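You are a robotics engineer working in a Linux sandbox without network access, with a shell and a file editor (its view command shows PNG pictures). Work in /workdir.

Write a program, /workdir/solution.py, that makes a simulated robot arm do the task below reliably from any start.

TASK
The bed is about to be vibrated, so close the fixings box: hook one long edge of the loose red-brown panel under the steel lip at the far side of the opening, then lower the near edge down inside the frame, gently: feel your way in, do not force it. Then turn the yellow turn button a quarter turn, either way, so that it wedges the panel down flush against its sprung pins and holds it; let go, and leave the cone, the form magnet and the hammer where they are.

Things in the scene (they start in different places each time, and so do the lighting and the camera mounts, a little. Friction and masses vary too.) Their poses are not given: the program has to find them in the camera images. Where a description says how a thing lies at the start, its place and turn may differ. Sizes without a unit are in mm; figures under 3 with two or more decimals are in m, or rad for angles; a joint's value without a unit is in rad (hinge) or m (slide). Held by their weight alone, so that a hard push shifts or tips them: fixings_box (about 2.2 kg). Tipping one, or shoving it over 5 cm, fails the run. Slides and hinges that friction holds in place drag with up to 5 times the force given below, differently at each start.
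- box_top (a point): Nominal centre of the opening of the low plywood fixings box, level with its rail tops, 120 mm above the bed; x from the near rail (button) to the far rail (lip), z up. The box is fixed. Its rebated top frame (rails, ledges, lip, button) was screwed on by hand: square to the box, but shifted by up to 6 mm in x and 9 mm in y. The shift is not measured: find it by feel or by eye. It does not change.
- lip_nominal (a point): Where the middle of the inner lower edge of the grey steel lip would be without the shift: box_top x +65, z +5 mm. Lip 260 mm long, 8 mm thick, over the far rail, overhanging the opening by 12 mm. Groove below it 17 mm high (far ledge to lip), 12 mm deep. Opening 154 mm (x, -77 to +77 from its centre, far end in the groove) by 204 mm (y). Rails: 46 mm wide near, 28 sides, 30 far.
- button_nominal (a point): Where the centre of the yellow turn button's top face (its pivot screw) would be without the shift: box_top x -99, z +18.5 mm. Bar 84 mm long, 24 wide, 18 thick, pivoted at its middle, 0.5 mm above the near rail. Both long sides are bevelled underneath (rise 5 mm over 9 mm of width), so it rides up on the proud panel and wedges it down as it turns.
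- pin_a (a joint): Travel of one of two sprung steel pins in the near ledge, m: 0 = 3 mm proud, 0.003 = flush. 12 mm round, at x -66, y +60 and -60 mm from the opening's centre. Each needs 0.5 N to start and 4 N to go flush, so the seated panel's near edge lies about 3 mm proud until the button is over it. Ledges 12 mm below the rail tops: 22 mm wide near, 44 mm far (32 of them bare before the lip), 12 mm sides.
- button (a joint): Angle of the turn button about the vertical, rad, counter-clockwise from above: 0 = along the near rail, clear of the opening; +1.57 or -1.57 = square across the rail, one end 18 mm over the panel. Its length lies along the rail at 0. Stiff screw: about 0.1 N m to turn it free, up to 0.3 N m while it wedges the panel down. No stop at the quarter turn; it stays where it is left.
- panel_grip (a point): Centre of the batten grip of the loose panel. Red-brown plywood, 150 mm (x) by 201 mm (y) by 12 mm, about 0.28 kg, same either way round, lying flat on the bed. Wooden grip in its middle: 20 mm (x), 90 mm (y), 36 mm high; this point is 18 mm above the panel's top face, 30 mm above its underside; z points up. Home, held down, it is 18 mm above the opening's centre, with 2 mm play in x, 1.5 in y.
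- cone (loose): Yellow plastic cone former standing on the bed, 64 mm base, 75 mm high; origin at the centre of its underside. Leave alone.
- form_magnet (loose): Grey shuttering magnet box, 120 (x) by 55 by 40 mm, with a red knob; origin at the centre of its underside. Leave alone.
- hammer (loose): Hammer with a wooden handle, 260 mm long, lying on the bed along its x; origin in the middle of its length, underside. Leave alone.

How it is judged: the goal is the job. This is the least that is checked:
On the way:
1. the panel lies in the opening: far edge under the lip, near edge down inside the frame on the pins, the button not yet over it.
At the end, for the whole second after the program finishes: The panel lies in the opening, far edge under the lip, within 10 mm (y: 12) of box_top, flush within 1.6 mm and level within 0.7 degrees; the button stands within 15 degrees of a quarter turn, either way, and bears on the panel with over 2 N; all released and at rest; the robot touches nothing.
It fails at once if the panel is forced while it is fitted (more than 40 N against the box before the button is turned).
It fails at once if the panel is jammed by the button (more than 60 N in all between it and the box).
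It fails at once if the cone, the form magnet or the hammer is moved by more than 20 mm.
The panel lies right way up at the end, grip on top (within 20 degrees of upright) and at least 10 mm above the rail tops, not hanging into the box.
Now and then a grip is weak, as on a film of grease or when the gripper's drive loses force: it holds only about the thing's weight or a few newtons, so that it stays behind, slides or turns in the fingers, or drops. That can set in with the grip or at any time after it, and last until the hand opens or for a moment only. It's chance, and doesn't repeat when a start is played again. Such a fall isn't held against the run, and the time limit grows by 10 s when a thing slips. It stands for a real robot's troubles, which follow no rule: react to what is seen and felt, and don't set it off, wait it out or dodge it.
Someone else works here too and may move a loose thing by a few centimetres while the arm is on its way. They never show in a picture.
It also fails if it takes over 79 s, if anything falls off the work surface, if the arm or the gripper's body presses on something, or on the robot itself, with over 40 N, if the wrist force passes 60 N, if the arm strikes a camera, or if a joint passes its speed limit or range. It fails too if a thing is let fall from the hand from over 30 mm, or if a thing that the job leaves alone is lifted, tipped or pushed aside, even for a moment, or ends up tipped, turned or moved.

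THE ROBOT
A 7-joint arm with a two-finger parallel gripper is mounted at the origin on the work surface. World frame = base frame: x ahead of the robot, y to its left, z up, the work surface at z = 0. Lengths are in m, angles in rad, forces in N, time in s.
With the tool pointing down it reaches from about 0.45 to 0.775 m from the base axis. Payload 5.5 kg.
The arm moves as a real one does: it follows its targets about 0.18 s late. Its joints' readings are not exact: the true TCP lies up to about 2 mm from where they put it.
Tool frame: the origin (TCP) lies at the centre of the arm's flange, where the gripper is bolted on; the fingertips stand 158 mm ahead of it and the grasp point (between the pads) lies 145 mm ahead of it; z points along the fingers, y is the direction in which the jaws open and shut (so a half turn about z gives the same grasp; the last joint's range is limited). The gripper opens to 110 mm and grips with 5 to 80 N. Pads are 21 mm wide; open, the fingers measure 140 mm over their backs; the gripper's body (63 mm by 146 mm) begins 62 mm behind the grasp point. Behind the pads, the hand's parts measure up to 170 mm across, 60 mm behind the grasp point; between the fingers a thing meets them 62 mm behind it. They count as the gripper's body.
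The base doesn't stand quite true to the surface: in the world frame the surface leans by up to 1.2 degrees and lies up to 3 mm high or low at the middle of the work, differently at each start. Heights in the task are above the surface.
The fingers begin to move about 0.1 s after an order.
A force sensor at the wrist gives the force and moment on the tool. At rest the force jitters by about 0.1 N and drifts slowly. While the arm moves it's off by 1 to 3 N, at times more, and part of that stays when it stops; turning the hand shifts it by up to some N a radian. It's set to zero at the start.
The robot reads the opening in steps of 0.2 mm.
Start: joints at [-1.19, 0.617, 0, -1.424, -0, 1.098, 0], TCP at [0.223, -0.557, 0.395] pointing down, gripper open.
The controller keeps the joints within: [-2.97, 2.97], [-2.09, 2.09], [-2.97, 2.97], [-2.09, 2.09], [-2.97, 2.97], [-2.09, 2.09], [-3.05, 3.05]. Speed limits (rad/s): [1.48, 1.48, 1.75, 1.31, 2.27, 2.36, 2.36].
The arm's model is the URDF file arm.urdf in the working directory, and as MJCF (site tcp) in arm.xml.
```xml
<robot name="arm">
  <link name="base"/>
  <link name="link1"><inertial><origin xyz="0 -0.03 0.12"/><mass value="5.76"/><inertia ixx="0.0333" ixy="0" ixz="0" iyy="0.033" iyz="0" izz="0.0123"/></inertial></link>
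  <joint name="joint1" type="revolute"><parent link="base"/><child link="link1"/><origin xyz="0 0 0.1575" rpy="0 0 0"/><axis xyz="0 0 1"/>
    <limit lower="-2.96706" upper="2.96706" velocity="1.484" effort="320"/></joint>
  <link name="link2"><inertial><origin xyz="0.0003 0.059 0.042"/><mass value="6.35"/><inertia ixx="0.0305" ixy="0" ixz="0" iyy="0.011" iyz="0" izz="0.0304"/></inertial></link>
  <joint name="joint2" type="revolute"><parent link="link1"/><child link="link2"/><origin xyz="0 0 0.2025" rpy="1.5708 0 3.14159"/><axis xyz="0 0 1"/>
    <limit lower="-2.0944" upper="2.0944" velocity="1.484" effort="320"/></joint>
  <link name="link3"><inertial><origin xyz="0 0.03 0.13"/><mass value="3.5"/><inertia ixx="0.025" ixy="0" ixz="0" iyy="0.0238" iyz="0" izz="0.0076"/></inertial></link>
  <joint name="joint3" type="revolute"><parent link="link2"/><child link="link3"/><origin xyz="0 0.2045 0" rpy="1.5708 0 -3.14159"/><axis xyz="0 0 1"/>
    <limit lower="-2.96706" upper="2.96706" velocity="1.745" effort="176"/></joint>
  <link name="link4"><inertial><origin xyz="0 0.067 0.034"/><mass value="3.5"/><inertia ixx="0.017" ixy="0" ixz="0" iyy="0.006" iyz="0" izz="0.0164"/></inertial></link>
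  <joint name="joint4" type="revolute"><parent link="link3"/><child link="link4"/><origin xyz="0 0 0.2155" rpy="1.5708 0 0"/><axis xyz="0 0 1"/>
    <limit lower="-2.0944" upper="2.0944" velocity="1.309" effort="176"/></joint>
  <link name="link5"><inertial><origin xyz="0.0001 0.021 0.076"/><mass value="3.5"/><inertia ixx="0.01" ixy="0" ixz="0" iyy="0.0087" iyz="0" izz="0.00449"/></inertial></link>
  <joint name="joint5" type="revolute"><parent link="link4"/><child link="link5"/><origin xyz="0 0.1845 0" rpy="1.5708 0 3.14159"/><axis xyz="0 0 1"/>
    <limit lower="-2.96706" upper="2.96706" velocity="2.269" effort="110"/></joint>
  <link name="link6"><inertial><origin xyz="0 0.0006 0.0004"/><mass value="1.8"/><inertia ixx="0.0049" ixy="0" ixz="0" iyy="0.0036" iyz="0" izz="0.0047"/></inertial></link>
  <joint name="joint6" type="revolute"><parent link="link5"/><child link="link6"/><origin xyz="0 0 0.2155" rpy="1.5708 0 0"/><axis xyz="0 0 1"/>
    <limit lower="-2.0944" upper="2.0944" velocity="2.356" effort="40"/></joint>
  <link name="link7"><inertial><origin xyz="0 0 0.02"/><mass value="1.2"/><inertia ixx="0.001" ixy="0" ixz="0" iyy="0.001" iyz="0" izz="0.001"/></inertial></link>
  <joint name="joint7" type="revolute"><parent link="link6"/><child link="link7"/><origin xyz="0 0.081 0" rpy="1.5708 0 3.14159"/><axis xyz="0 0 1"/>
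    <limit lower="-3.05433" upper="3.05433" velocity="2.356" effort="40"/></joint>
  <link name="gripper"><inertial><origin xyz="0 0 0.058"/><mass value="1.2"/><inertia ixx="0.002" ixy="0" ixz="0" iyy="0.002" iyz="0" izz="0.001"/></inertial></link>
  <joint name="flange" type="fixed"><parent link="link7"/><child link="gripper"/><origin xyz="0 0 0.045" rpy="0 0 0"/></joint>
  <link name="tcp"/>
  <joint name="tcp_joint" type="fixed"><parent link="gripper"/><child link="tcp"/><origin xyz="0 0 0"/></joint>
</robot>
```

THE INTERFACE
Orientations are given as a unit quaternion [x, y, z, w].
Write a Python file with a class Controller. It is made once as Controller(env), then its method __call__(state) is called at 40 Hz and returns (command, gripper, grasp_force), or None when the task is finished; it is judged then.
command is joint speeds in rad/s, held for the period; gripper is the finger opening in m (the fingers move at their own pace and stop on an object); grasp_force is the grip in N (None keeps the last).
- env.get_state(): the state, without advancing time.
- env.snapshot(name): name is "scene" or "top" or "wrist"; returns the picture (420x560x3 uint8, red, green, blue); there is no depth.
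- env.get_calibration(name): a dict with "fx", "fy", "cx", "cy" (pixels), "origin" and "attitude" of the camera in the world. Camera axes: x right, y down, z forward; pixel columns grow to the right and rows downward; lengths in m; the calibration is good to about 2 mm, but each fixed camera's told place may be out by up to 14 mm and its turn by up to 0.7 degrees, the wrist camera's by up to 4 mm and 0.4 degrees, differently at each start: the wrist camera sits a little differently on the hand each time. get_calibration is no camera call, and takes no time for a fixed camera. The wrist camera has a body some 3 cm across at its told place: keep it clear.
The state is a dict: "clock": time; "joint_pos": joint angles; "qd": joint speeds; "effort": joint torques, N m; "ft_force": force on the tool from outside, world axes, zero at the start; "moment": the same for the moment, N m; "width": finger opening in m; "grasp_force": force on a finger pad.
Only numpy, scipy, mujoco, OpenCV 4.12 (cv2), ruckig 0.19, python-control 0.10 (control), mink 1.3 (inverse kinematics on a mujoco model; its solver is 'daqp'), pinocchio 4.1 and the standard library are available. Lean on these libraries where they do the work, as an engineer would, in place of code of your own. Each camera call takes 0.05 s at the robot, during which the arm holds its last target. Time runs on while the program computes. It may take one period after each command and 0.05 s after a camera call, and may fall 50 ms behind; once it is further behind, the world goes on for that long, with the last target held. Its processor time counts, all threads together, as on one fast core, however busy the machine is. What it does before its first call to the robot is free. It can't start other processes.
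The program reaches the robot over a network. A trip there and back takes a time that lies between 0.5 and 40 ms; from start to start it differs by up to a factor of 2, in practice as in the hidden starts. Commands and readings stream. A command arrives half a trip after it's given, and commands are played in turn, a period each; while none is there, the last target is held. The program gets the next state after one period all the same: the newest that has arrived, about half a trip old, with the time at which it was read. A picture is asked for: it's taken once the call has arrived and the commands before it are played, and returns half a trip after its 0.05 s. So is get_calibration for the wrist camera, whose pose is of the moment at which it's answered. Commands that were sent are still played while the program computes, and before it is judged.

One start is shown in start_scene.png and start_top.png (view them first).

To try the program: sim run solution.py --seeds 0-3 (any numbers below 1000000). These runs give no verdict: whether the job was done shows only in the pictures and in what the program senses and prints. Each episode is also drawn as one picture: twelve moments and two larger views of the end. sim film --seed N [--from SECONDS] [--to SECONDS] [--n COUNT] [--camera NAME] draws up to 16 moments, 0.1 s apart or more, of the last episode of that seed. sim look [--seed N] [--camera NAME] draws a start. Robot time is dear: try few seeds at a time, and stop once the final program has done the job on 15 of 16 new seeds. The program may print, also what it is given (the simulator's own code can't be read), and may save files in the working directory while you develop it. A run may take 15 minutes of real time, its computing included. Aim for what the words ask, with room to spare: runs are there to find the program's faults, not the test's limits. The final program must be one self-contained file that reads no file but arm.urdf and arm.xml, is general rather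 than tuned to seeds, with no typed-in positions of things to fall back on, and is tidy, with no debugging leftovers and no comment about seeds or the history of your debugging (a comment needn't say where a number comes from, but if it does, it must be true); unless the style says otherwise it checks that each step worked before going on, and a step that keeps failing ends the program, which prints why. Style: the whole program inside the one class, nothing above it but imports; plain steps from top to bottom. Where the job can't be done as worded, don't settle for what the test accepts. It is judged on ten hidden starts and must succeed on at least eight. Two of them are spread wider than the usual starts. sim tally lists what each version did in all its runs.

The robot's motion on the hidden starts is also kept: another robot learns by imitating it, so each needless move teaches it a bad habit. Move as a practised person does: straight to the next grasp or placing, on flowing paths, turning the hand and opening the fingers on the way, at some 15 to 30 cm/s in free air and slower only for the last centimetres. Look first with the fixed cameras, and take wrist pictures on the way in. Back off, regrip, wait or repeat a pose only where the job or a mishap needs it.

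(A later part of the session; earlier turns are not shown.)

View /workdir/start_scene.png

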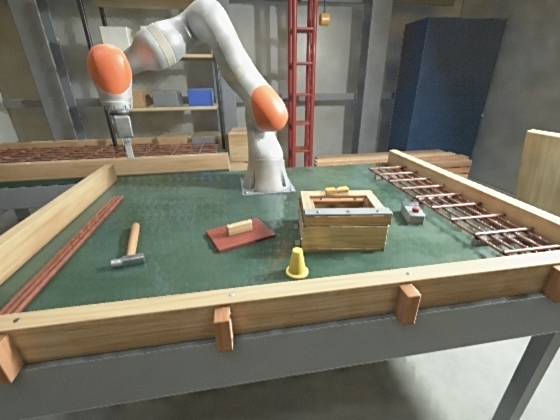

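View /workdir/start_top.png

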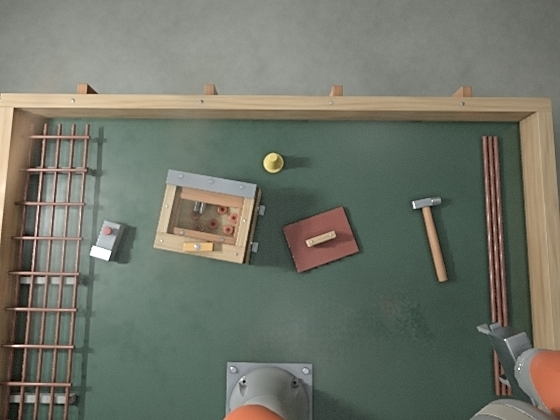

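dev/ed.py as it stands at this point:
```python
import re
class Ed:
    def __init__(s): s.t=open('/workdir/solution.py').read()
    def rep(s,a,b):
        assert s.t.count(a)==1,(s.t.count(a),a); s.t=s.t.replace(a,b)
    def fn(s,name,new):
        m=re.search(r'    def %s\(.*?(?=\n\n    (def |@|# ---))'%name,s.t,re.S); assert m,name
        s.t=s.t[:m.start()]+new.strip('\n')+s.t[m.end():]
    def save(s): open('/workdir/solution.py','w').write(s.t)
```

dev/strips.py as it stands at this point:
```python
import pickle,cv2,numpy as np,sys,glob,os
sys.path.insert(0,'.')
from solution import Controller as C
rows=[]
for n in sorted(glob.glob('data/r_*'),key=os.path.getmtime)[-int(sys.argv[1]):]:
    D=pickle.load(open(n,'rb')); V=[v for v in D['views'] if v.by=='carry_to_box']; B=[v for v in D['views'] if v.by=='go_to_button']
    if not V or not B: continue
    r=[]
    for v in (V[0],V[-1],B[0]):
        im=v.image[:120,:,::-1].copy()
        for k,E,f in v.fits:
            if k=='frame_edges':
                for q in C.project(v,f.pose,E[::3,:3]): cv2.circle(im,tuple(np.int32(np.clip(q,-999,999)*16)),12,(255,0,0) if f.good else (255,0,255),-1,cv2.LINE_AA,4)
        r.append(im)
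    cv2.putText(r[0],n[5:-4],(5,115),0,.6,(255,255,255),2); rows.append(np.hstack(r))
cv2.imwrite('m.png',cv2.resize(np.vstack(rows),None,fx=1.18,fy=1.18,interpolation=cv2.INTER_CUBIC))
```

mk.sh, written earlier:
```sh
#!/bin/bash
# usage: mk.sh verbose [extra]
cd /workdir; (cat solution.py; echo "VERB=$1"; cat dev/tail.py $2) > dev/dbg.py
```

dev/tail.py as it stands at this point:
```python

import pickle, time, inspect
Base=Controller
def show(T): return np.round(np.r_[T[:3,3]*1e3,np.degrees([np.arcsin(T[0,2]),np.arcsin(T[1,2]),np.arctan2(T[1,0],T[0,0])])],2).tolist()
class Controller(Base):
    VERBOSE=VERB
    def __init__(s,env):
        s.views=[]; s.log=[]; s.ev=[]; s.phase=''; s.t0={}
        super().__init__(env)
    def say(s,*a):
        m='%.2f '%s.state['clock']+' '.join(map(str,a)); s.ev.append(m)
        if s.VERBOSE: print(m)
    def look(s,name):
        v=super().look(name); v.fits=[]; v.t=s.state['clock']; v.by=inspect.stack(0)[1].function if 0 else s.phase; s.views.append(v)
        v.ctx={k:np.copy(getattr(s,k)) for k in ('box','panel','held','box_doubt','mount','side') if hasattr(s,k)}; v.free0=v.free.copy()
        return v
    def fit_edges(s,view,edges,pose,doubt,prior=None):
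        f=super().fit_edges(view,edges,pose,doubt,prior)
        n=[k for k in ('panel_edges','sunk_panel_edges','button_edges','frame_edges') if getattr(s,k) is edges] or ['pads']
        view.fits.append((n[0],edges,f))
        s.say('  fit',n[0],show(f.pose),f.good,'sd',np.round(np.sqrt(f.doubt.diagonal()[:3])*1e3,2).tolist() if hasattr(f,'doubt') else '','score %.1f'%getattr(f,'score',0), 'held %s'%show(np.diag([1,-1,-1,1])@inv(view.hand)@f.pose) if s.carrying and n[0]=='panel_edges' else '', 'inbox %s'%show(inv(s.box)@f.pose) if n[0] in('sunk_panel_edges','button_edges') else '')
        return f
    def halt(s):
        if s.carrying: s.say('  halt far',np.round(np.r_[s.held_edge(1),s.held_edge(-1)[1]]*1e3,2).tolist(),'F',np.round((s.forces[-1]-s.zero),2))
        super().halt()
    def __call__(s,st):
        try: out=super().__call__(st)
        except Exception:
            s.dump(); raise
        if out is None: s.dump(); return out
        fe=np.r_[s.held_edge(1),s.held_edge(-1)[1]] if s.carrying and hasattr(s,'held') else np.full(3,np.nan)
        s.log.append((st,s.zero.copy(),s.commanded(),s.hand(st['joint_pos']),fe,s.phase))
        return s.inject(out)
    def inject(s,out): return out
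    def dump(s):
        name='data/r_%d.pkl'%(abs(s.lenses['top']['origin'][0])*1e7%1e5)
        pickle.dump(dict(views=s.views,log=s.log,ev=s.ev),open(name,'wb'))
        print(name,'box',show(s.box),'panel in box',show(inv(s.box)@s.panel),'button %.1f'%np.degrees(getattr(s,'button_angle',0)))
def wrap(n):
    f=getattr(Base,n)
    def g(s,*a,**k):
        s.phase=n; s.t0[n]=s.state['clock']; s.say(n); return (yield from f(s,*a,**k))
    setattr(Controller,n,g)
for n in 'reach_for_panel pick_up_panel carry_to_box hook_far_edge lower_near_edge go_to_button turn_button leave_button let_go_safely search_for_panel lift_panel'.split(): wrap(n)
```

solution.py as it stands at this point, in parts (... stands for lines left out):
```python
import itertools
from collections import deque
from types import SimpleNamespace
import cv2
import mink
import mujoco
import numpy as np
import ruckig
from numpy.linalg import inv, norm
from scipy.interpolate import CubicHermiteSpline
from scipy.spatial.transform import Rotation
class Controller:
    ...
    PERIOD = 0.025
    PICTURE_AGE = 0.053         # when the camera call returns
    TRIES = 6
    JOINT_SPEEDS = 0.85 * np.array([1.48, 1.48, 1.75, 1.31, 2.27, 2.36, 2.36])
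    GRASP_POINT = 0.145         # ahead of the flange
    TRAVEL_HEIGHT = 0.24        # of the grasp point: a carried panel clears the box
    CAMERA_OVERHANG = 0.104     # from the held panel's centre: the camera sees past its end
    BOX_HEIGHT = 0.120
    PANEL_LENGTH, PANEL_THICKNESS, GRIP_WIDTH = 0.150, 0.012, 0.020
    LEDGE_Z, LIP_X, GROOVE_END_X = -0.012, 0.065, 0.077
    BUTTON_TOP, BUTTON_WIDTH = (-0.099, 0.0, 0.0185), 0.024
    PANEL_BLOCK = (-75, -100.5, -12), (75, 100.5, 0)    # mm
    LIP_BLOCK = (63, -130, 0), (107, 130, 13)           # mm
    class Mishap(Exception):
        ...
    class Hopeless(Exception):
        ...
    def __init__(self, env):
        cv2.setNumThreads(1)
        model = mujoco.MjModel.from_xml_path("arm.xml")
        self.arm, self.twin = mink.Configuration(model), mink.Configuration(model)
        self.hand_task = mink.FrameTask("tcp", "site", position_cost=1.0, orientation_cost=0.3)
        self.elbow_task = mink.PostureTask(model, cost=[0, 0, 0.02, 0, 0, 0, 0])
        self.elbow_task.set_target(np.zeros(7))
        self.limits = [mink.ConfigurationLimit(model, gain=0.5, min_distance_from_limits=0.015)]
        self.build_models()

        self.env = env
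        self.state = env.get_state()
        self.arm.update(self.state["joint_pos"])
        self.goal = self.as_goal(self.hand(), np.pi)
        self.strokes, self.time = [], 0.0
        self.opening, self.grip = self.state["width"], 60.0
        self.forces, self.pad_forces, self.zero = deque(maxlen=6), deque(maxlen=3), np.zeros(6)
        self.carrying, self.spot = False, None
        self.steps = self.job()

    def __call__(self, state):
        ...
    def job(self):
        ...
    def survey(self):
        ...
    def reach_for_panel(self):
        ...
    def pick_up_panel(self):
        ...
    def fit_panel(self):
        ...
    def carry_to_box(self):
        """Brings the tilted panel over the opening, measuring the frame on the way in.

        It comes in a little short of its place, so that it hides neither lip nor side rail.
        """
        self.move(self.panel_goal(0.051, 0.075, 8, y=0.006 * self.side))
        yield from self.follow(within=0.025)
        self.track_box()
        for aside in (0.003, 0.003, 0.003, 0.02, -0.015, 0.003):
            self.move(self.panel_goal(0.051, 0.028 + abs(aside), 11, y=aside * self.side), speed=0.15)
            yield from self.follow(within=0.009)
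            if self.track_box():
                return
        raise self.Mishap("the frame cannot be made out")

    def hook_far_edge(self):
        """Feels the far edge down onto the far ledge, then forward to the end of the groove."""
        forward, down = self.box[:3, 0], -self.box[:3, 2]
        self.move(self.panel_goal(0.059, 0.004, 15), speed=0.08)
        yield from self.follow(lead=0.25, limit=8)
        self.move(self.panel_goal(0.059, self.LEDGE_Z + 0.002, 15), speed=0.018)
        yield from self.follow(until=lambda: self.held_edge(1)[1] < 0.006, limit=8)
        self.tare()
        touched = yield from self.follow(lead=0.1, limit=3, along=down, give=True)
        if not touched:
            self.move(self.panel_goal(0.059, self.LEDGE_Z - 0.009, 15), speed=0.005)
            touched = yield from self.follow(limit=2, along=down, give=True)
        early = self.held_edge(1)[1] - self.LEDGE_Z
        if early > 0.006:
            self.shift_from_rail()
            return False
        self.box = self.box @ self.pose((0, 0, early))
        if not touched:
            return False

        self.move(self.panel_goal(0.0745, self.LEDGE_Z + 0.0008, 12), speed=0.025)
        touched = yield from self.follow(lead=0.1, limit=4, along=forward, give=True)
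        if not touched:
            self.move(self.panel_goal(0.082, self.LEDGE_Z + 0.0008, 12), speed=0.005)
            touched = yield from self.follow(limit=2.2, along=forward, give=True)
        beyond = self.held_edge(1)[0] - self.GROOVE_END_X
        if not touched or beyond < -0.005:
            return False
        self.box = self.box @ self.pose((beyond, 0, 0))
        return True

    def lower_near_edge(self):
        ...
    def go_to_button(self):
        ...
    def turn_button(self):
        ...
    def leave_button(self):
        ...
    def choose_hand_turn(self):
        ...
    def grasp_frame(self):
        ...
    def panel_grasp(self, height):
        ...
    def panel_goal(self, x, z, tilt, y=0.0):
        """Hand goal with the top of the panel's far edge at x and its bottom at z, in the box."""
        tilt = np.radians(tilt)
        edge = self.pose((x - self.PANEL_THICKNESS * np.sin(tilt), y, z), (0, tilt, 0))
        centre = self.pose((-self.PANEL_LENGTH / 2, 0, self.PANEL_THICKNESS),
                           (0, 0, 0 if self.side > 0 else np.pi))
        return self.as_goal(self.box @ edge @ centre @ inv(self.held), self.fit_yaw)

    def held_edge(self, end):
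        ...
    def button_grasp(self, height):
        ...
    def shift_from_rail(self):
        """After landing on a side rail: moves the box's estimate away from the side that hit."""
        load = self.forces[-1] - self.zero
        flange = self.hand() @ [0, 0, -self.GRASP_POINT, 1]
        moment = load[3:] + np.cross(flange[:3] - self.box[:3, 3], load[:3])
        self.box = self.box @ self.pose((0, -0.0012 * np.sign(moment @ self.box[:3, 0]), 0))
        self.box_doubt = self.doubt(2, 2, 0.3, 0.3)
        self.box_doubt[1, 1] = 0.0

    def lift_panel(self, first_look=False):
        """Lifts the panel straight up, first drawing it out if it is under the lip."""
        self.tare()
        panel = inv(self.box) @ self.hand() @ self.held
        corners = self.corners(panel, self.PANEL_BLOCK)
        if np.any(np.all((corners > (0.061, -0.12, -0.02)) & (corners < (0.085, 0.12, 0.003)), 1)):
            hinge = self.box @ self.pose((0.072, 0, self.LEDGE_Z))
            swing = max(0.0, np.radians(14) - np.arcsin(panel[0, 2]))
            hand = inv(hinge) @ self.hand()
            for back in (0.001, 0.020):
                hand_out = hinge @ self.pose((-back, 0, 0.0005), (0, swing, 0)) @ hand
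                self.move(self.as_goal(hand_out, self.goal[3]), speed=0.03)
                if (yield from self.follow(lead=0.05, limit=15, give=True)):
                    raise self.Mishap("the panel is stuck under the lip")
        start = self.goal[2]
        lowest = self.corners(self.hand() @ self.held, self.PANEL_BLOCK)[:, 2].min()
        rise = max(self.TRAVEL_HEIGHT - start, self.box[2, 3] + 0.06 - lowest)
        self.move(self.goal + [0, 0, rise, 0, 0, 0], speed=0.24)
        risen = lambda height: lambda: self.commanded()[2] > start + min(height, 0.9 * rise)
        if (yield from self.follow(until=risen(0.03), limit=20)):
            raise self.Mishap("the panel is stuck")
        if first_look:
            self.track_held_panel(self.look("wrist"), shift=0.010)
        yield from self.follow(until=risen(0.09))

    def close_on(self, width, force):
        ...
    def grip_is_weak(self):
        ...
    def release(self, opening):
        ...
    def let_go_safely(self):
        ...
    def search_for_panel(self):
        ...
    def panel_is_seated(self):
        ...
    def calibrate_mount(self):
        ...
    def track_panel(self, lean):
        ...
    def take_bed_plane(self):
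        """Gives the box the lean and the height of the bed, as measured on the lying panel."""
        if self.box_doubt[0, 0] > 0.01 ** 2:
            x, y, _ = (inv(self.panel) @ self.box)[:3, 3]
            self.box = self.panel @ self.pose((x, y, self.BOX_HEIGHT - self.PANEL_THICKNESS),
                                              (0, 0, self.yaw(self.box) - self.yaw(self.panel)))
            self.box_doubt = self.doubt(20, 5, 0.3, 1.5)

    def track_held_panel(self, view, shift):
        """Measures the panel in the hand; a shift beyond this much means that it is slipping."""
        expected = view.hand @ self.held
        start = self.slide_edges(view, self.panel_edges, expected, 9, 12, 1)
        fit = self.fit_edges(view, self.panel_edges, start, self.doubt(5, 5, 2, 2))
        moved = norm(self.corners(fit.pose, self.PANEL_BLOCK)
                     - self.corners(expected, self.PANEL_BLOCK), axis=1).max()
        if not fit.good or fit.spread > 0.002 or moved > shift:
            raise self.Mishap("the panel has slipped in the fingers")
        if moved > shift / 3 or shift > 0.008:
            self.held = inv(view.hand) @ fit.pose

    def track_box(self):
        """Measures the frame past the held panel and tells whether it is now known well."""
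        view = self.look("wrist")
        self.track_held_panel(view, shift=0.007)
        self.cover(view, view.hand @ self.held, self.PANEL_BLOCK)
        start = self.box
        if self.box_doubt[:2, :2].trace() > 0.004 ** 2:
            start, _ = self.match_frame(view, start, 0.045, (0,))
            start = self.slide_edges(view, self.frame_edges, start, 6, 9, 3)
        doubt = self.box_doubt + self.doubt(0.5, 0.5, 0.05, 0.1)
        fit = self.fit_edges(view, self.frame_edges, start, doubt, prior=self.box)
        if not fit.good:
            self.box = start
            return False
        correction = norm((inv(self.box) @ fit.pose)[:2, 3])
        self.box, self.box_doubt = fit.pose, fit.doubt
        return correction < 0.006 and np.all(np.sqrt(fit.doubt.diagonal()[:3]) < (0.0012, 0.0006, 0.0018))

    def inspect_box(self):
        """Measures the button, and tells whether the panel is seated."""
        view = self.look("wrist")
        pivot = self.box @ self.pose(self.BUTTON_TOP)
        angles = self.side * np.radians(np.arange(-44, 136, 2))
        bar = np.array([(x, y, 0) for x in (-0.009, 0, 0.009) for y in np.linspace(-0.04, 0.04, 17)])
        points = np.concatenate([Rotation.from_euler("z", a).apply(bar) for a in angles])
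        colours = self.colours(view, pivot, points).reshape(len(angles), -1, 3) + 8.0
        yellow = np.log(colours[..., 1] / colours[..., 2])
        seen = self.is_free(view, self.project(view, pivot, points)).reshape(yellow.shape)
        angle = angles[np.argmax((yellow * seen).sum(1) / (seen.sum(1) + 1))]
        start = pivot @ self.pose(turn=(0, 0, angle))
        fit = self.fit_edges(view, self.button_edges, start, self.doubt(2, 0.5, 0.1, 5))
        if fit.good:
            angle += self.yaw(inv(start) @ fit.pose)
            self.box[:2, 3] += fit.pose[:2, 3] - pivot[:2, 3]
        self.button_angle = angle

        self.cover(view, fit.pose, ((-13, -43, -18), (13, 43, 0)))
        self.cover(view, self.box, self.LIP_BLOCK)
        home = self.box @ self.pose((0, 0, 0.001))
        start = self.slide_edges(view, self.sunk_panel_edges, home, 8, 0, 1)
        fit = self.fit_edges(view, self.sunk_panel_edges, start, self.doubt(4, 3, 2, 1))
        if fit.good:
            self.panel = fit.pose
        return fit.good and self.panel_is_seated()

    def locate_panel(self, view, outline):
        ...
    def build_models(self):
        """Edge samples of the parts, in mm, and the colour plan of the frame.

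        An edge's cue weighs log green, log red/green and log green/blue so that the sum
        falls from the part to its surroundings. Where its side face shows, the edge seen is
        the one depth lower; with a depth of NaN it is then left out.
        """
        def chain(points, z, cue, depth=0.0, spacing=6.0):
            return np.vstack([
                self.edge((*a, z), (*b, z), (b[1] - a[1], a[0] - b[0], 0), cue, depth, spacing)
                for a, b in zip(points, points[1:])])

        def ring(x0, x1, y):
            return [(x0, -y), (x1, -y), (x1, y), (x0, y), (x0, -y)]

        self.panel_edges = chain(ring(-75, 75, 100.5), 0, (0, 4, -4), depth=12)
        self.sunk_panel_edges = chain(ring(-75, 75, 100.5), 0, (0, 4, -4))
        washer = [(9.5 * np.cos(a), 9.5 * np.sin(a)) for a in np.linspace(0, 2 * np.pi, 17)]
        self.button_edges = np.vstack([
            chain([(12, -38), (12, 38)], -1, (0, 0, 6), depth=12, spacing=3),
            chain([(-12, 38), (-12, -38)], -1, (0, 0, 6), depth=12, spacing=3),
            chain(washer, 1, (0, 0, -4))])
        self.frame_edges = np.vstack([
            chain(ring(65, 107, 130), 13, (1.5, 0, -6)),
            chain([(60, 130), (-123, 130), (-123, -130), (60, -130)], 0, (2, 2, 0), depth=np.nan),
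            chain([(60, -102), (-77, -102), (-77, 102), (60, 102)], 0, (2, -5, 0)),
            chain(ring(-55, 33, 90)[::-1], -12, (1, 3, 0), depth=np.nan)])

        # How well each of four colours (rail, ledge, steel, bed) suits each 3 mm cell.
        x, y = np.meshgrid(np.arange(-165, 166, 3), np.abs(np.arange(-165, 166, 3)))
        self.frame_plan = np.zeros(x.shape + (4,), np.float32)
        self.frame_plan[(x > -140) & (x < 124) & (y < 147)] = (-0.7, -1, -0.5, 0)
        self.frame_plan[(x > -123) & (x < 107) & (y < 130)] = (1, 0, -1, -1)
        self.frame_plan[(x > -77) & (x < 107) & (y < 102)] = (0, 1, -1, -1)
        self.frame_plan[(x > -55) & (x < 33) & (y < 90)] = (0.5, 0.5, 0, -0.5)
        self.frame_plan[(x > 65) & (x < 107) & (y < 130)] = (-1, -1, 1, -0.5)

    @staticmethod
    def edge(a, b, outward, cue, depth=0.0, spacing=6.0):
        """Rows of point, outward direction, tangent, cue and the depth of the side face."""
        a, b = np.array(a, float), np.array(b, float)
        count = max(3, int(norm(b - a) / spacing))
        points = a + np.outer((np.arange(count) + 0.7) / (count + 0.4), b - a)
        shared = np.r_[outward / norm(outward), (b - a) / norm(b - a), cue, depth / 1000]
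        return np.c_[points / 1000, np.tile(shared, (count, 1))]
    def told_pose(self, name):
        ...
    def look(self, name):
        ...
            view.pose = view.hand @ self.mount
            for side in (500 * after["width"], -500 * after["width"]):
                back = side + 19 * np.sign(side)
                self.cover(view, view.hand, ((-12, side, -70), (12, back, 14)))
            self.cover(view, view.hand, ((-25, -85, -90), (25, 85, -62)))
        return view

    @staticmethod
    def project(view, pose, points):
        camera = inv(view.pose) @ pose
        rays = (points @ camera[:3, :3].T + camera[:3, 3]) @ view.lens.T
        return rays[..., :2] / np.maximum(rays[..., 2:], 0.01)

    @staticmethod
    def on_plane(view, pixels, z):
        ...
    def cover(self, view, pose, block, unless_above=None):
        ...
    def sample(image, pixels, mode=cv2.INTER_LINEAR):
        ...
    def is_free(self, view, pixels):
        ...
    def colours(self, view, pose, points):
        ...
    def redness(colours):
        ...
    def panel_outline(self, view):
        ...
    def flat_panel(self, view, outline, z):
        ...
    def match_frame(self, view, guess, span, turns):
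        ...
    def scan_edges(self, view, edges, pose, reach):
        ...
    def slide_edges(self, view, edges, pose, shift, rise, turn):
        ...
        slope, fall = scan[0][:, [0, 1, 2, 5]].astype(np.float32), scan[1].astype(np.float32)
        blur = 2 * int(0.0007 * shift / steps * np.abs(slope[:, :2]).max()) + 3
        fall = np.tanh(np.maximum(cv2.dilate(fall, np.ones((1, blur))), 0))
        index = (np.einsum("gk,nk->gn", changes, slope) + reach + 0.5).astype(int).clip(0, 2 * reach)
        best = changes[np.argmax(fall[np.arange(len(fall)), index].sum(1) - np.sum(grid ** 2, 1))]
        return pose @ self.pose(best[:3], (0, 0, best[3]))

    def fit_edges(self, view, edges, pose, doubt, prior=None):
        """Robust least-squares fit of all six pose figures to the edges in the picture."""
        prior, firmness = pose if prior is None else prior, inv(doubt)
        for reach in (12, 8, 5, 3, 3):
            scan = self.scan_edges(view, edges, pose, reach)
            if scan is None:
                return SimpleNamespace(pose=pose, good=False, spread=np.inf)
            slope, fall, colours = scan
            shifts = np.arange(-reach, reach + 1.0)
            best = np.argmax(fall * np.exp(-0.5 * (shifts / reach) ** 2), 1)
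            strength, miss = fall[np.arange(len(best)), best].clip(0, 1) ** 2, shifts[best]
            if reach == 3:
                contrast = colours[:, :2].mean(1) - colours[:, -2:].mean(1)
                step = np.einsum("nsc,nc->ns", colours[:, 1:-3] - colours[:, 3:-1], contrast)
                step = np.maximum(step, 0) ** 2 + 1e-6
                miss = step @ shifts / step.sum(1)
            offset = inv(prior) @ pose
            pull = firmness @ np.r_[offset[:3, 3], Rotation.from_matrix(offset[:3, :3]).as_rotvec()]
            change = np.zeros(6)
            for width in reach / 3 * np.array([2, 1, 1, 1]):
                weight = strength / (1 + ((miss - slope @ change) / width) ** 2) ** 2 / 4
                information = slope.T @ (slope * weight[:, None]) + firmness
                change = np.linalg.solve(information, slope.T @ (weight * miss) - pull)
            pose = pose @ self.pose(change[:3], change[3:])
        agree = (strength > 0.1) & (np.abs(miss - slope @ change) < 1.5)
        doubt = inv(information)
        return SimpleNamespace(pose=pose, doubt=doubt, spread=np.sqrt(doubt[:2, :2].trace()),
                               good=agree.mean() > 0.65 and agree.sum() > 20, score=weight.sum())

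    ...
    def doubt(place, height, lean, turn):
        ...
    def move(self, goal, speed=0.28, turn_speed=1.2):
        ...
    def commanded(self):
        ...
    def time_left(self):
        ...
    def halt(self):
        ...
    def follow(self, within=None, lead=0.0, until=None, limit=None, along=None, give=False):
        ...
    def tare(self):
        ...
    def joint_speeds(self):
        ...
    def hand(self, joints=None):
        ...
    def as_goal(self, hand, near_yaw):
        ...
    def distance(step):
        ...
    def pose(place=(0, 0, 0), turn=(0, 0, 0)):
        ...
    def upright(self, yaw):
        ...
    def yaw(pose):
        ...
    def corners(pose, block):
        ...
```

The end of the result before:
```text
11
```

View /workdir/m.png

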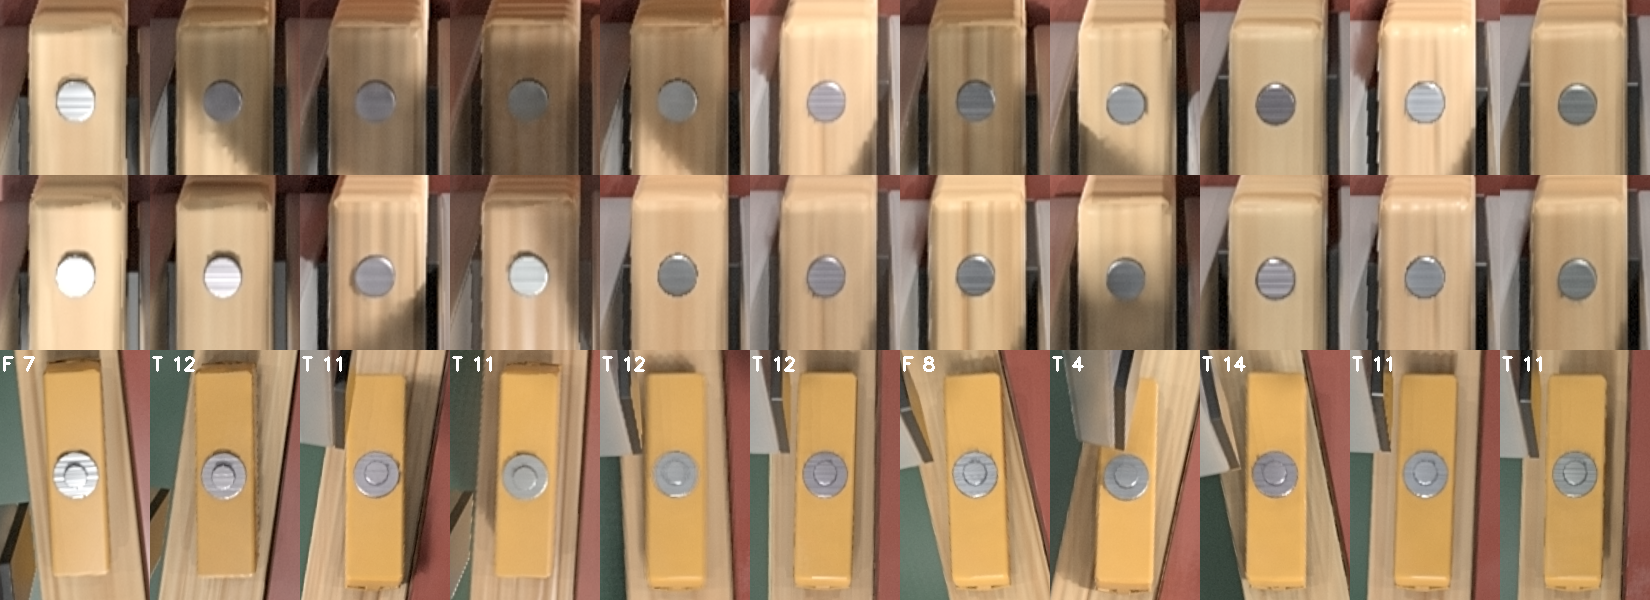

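```bash
cd /workdir; cat > dev/e4.py <<'E'
from ed import Ed
e=Ed()
e.fn('track_held_panel','''
    def measure_held_panel(self, view):
        """Measures how the panel sits in the hand, just after it has been lifted."""
        expected = view.hand @ self.held
        start = self.slide_edges(view, self.panel_edges, expected, 9, 12, 1)
        fit = self.fit_edges(view, self.panel_edges, start, self.doubt(5, 5, 2, 2), share=0.72)
        if fit.good:
            edges = np.vstack([self.panel_edges, self.slip_marks])
            fit = self.fit_edges(view, edges, fit.pose, self.doubt(2, 2, 1, 1), reaches=(5, 3, 3))
        if not fit.good or self.displacement(fit.pose, expected) > 0.010:
            raise self.Mishap("the panel has not come up squarely with the hand")
        self.held = inv(view.hand) @ fit.pose

    def check_for_slip(self, view):
        """Checks the held panel by those marks that the box behind it cannot be taken for."""
        expected = view.hand @ self.held
        fit = self.fit_edges(view, self.slip_marks, expected, self.doubt(2, 2, 1, 0.3),
                             share=0.55, reaches=(6, 5, 3, 3))
        moved = self.displacement(fit.pose, expected)
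        if not fit.good or fit.spread > 0.002 or moved > 0.006:
            raise self.Mishap("the panel has slipped in the fingers")
        if moved > 0.002:
            self.held = inv(view.hand) @ fit.pose
''')
e.rep('''self.track_held_panel(self.look("wrist"), shift=0.010)''','''self.measure_held_panel(self.look("wrist"))''')
e.fn('track_box','''
    def track_box(self):
        """Measures the frame past the held panel; tells whether that is good enough to go in."""
        view = self.look("wrist")
        self.check_for_slip(view)
        self.cover(view, view.hand @ self.held, self.PANEL_BLOCK)
        before = self.box
        if self.box_doubt[1, 1] > 0.004 ** 2:
            self.box, _ = self.match_frame(view, self.box, 0.045, (0,))
        start = self.slide_edges(view, self.frame_edges, self.box, 6, 9, 2)
        doubt = self.box_doubt + self.doubt(1.5, 1.0, 0.05, 0.3)
        fit = self.fit_edges(view, self.frame_edges, start, doubt, prior=self.box)
        if not fit.good:
            return False
        self.box, self.box_doubt = fit.pose, fit.doubt
        return (norm((self.box - before)[:2, 3]) < 0.006
                and np.all(np.sqrt(fit.doubt.diagonal()[:3]) < (0.0012, 0.0005, 0.0018)))
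''')
e.rep('''doubt, prior=None):
        """Robust least-squares fit of all six pose figures to the edges in the picture."""''','''doubt, prior=None, share=0.65,
                  reaches=(12, 8, 5, 3, 3)):
        """Robust least-squares fit of a pose to the picture's edges, held to prior by doubt.

        The fit is good if this share of the visible edge points agree with it.
        """''')
e.rep("for reach in (12, 8, 5, 3, 3):","for reach in reaches:")
e.rep("agree.mean() > 0.65","agree.mean() > share")
e.rep("self.doubt(2, 0.5, 0.1, 5))","self.doubt(2, 0.5, 0.1, 5), share=0.4)")
e.rep('''        washer = [(9.5 * np.cos(a), 9.5 * np.sin(a)) for a in np.linspace(0, 2 * np.pi, 17)]
''','''        self.slip_marks = np.vstack([
            chain([(75, -100), (75, 20)], 0, (0, 4, -4), spacing=4),
            chain([(-75, 20), (-75, -100)], 0, (0, 4, -4), spacing=4),
            chain(circle(-30, 4, corners=10), 37, (0, -3, -4))])
''')
e.rep("chain(washer, 1,","chain(circle(0, 9.5, corners=16), 1,")
e.rep('''        self.panel_edges = chain''','''        def circle(y, radius, corners):
            angles = np.linspace(0, 2 * np.pi, corners + 1)
            return np.c_[radius * np.cos(angles), y + radius * np.sin(angles)]

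        self.panel_edges = chain''')
e.rep('''            chain([(60, 130), (-123, 130), (-123, -130), (60, -130)], 0, (2, 2, 0), depth=np.nan),''','''            chain([(-111, 130), (-123, 130), (-123, -130), (-111, -130)], 0, (2, 2, 0), spacing=4),''')
e.rep('''        self.move(self.panel_goal(0.051, 0.075, 8, y=0.006 * self.side))''','''        self.move(self.panel_goal(0.051, 0.075, 8, y=0.010 * self.side))''')
e.rep('''        for aside in (0.003, 0.003, 0.003, 0.02, -0.015, 0.003):
            self.move(self.panel_goal(0.051, 0.028 + abs(aside), 11, y=aside * self.side), speed=0.15)
            yield from self.follow(within=0.009)
            if self.track_box():
''','''        for height, aside in ((0.032, 0.006), (0.030, 0.006), (0.065, 0.020), (0.032, 0.006),
                              (0.030, 0.006)):
            self.move(self.panel_goal(0.051, height, 11, y=aside * self.side), speed=0.15)
            yield from self.follow(within=0.009)
            if self.track_box() and height < 0.04:
''')
e.rep("self.panel_goal(0.059, 0.004, 15)","self.panel_goal(0.059, 0.006, 15)")
e.rep('''    @staticmethod
    def corners''','''    def displacement(self, panel, other):
        """How far the furthest corner of the panel lies from where it is in the other pose."""
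        return norm(self.corners(panel - other, self.PANEL_BLOCK), axis=1).max()

    @staticmethod
    def corners''')
e.rep('''        self.box_doubt = self.doubt(2, 2, 0.3, 0.3)
        self.box_doubt[1, 1] = 0.0
''','')
e.rep('''        self.box = self.box @ self.pose((0, -0.0012 * np.sign(moment @ self.box[:3, 0]), 0))''','''        self.y_trim -= 0.0015 * np.sign(moment @ self.box[:3, 0])''')
e.rep("moves the box's estimate away from the side that hit","aims the next try away from the side that hit")
e.rep("np.sin(tilt), y, z)","np.sin(tilt), y + self.y_trim, z)")
e.rep("self.carrying, self.spot = False, None","self.carrying, self.spot, self.y_trim = False, None, 0.0")
e.save()
E
(cd dev; python e4.py); sed -i 's/def fit_edges(s,view,edges,pose,doubt,prior=None)/def fit_edges(s,view,edges,*a,**k)/; s/super().fit_edges(view,edges,pose,doubt,prior)/super().fit_edges(view,edges,*a,**k)/; s/.frame_edges.) if/"frame_edges","slip_marks") if/; s/n\[0\]==.panel_edges. else/n[0] in ("panel_edges","slip_marks","pads") else/' dev/tail.py
cat > dev/replay.py <<'E'
import sys,pickle,glob,cv2,numpy as np,time
sys.path.insert(0,'.')
from solution import Controller as C
from numpy.linalg import inv
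cv2.setNumThreads(1)
def show(T): return np.round(np.r_[T[:3,3]*1e3,np.degrees([np.arcsin(T[0,2]),np.arcsin(T[1,2]),np.arctan2(T[1,0],T[0,0])])],2).tolist()
class R(C):
    def fit_edges(s,*a,**k): s.f=super().fit_edges(*a,**k); s.fs.append(s.f); return s.f
    def look(s,n): return s.v
c=R.__new__(R); c.build_models(); F=np.diag([1,-1,-1,1])
for n in sorted(glob.glob('data/r_*')):
    D=pickle.load(open(n,'rb')); V=[v for v in D['views'] if v.by in('lift_panel','carry_to_box')]
    if not V: continue
    print(n); first=True
    for v in V:
        v.free=v.free0.copy(); v.free[390:]=0; c.v=v; c.fs=[]; t=time.process_time()
        try:
            if v.by=='lift_panel': c.held=v.ctx['held']; c.measure_held_panel(v); print('   held',show(F@c.held),show(F@inv(v.hand)@c.fs[0].pose)[:3])
            else:
                if first: c.box=v.ctx['box']; c.box_doubt=c.doubt(20,5,.3,1.5); first=False
                h=c.held; ok=c.track_box(); print('   slip %.1f'%(1e3*c.displacement(c.fs[0].pose,v.hand@h)),'sc %.0f'%c.fs[0].score,'| box',ok,c.f.good,show(c.f.pose),np.round(np.sqrt(c.f.doubt.diagonal()[:3])*1e3,1) if hasattr(c.f,'doubt') else '','%.0f ms'%(1e3*(time.process_time()-t)))
        except C.Mishap as m: print('   MISHAP',m)
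E
OMP_NUM_THREADS=1 python dev/replay.py
```

```text
data/r_1385.pkl
   held [16.71, 0.05, -17.82, 0.01, -0.07, -90.03] [16.72, 0.05, -17.85]
   slip 0.3 sc 16 | box False True [483.42, 264.99, 122.16, 0.14, -0.43, -11.58] [0.4 0.3 0.9] 15 ms
   slip 0.4 sc 14 | box True True [483.63, 264.46, 121.93, 0.21, -0.44, -11.55] [0.3 0.2 0.6] 8 ms
data/r_15392.pkl
   held [18.41, -0.03, -17.22, 0.17, 0.4, -89.89] [18.4, -0.27, -17.28]
   slip 0.6 sc 16 | box False True [512.25, -298.48, 113.92, -0.68, 0.29, 2.37] [0.4 0.3 0.8] 14 ms
   slip 2.7 sc 13 | box False True [512.38, -298.47, 114.35, -0.66, 0.3, 2.36] [0.5 0.7 0.8] 6 ms
data/r_18160.pkl
   held [18.85, -0.06, -18.13, -0.17, 0.06, -90.05] [18.82, -0.05, -18.13]
   slip 0.9 sc 14 | box True True [549.83, 282.29, 124.12, 0.86, 0.16, -3.33] [0.4 0.2 1. ] 13 ms
   slip 1.0 sc 14 | box True True [549.63, 282.76, 124.12, 0.87, 0.16, -3.29] [0.7 0.2 0.9] 7 ms
data/r_27704.pkl
   held [19.49, 0.05, -17.57, -0.51, -0.29, -89.99] [19.55, 0.32, -17.6]
   slip 0.2 sc 12 | box False True [553.13, -148.62, 121.64, 0.09, 0.65, 8.54] [0.4 0.3 0.8] 13 ms
   slip 2.5 sc 10 | box False True [553.01, -148.15, 121.33, 0.1, 0.67, 8.5] [0.5 0.6 0.8] 6 ms
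data/r_30593.pkl
   held [16.55, -0.0, -15.54, -0.29, -0.38, -89.83] [16.56, 0.25, -15.49]
   slip 0.7 sc 16 | box False True [462.59, 316.54, 113.96, -0.44, 0.64, -12.99] [0.7 0.2 0.9] 14 ms
   slip 0.7 sc 15 | box True True [465.02, 315.14, 113.74, -0.46, 0.64, -13.12] [0.3 0.2 0.8] 7 ms
data/r_36583.pkl
   held [18.86, -0.04, -18.14, 1.32, 0.16, -89.9] [18.74, -0.05, -18.09]
   slip 0.7 sc 17 | box False True [622.94, 139.23, 121.03, 0.48, -0.34, -11.46] [0.4 0.2 0.9] 13 ms
   slip 0.7 sc 17 | box True True [622.95, 138.67, 120.55, 0.45, -0.29, -11.53] [0.6 0.2 0.9] 6 ms
data/r_50027.pkl
   held [16.66, 0.07, -16.95, -0.02, 0.26, -89.96] [16.69, -0.0, -17.0]
   slip 0.7 sc 16 | box True True [519.06, 110.24, 123.3, 0.91, -0.19, -9.74] [0.4 0.2 0.7] 12 ms
   slip 0.6 sc 16 | box True True [519.43, 109.51, 123.3, 0.91, -0.19, -9.82] [0.6 0.2 0.9] 6 ms
data/r_70015.pkl
   held [16.81, -0.33, -16.18, 0.1, -0.25, -90.17] [16.79, -0.08, -16.12]
   slip 1.2 sc 12 | box False False [566.13, -293.25, 123.41, 0.83, 0.72, 12.88] [2.5 1.6 5.1] 12 ms
   slip 1.4 sc 13 | box True True [566.85, -292.44, 121.6, 0.83, 0.71, 12.95] [0.8 0.5 1.6] 12 ms
   slip 1.5 sc 12 | box False False [566.85, -292.44, 121.6, 0.83, 0.71, 12.95]  3 ms
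data/r_7304.pkl
   held [21.39, 0.02, -17.73, -0.41, -0.12, -90.01] [21.39, 0.09, -17.72]
   slip 1.2 sc 15 | box False True [529.74, -281.55, 114.23, -0.33, -0.94, -6.21] [1.9 0.6 4.3] 11 ms
   slip 1.2 sc 15 | box False False [529.74, -281.55, 114.23, -0.33, -0.94, -6.21]  3 ms
   slip 1.1 sc 15 | box False False [529.74, -281.55, 114.23, -0.33, -0.94, -6.21]  2 ms
data/r_8631.pkl
   held [18.34, -0.27, -17.81, -0.17, -0.13, -90.04] [18.34, -0.21, -17.77]
   slip 1.0 sc 14 | box False True [584.17, 157.36, 119.77, 0.21, 0.47, 8.3] [0.4 0.2 0.8] 13 ms
   slip 0.9 sc 15 | box True True [584.44, 157.43, 120.01, 0.24, 0.43, 8.41] [0.5 0.2 0.8] 6 ms
data/r_93043.pkl
   held [19.13, -0.13, -18.45, 0.61, -0.3, -89.91] [19.1, 0.09, -18.35]
   slip 1.0 sc 17 | box False True [522.02, -292.11, 118.87, -0.45, 0.24, -7.94] [0.6 0.5 1. ] 12 ms
   slip 1.6 sc 15 | box True True [522.32, -294.21, 118.24, -0.44, 0.14, -7.55] [0.8 0.2 1.1] 7 ms
   slip 1.0 sc 15 | box True True [522.6, -294.16, 118.33, -0.44, 0.13, -7.49] [0.4 0.2 0.8] 7 ms
   slip 1.1 sc 15 | box True True [522.61, -294.27, 118.48, -0.45, 0.12, -7.51] [0.4 0.2 0.7] 7 ms
```

```bash
cd /workdir; cat > dev/e5.py <<'E'
from ed import Ed
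e=Ed()
e.rep('''        if fit.good:
            edges = np.vstack([self.panel_edges, self.slip_marks])
            fit = self.fit_edges(view, edges, fit.pose, self.doubt(2, 2, 1, 1), reaches=(5, 3, 3))
''','')
e.rep('''        fit = self.fit_edges(view, self.slip_marks, expected, self.doubt(2, 2, 1, 0.3),
                             share=0.55, reaches=(6, 5, 3, 3))''','''        between_jaws = self.doubt(2, 2, 1, 1) * np.diag([0.01, 1, 1, 1, 0.002, 0.002])
        fit = self.fit_edges(view, self.slip_marks, expected, between_jaws, share=0.55,
                             reaches=(6, 5, 3, 3))''')
e.rep("fit.spread > 0.002 or moved > 0.006","fit.spread > 0.0015 or moved > 0.006")
e.rep("if moved > 0.002:","if moved > 0.0025:")
e.save()
E
(cd dev; python e5.py); OMP_NUM_THREADS=1 python dev/replay.py | grep -o -e 'slip [0-9.]* sc [0-9]*' -e MISHAP.* | tr '\n' ' '; echo; dev/mk.sh 0; sim run dev/dbg.py --seeds 12-17 | grep -v drawn; python dev/strips.py 6
```

View /workdir/m.png

```text
slip 0.2 sc 16 slip 0.2 sc 14 slip 0.4 sc 14 slip 0.5 sc 11 slip 0.8 sc 14 slip 0.8 sc 13 slip 0.2 sc 10 slip 0.6 sc 9 slip 0.6 sc 14 slip 0.6 sc 13 slip 0.7 sc 17 slip 0.7 sc 17 slip 0.6 sc 16 slip 0.5 sc 16 slip 1.1 sc 12 slip 1.3 sc 12 slip 1.3 sc 12 slip 1.1 sc 14 slip 1.0 sc 14 slip 1.0 sc 14 slip 0.8 sc 14 slip 0.8 sc 15 slip 1.0 sc 16 slip 1.3 sc 13 slip 0.9 sc 14 slip 0.9 sc 14 
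seed 12: ran (24.34 s, 0.28 s of it while the program computed)
  peaks (forces smoothed over 0.04 s; joint_speed as a share of its limit): {'wrist_N': 6.1, 'joint_speed': 0.47}
  printed:
    The box is closed.
    data/r_92567.pkl box [510.92, -289.56, 123.98, -0.79, 0.51, -8.9] panel in box [3.25, -0.06, 1.81, 0.44, 0.05, -0.13] button 89.7
seed 13: ran (26.11 s, 0.34 s of it while the program computed)
  peaks (forces smoothed over 0.04 s; joint_speed as a share of its limit): {'wrist_N': 15.91, 'joint_speed': 0.63}; upsets: ['panel was moved 32 mm at 3.3 s']
  printed:
    6.5 s: the panel has not come up squarely with the hand
    The box is closed.
    data/r_92625.pkl box [551.81, -108.89, 120.53, 0.42, 0.07, -6.17] panel in box [3.43, 0.36, 2.86, 0.56, 0.06, 0.05] button 88.8
seed 14: ran (23.6 s, 0.26 s of it while the program computed)
  peaks (forces smoothed over 0.04 s; joint_speed as a share of its limit): {'wrist_N': 5.83, 'joint_speed': 0.43}
  printed:
    The box is closed.
    data/r_86895.pkl box [544.13, -135.77, 122.08, -0.29, 0.39, 11.18] panel in box [1.25, -1.17, 1.84, 0.24, -0.91, -0.23] button 91.1
seed 15: ran (22.07 s, 0.29 s of it while the program computed)
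  peaks (forces smoothed over 0.04 s; joint_speed as a share of its limit): {'wrist_N': 5.99, 'joint_speed': 0.42}
  printed:
    The box is closed.
    data/r_75964.pkl box [528.62, 261.51, 123.56, 0.35, -0.12, -12.87] panel in box [1.67, -0.74, -1.08, -0.14, -0.29, 0.02] button -90.2
seed 16: ran (22.51 s, 0.24 s of it while the program computed)
  peaks (forces smoothed over 0.04 s; joint_speed as a share of its limit): {'wrist_N': 5.48, 'joint_speed': 0.52}; upsets: ['panel was moved 20 mm at 3.4 s']
  printed:
    The box is closed.
    data/r_92331.pkl box [622.1, -192.13, 126.01, 0.37, 0.16, -4.09] panel in box [2.13, -0.01, 1.14, 0.19, 0.54, 0.06] button 89.2
seed 17: ran (21.22 s, 0.28 s of it while the program computed)
  peaks (forces smoothed over 0.04 s; joint_speed as a share of its limit): {'wrist_N': 4.76, 'joint_speed': 0.47}
  printed:
    The box is closed.
    data/r_81970.pkl box [551.48, 289.0, 127.8, -0.28, -0.27, -3.7] panel in box [2.98, 0.32, 2.88, 0.21, 0.03, 0.0] button -89.8
6 run
```

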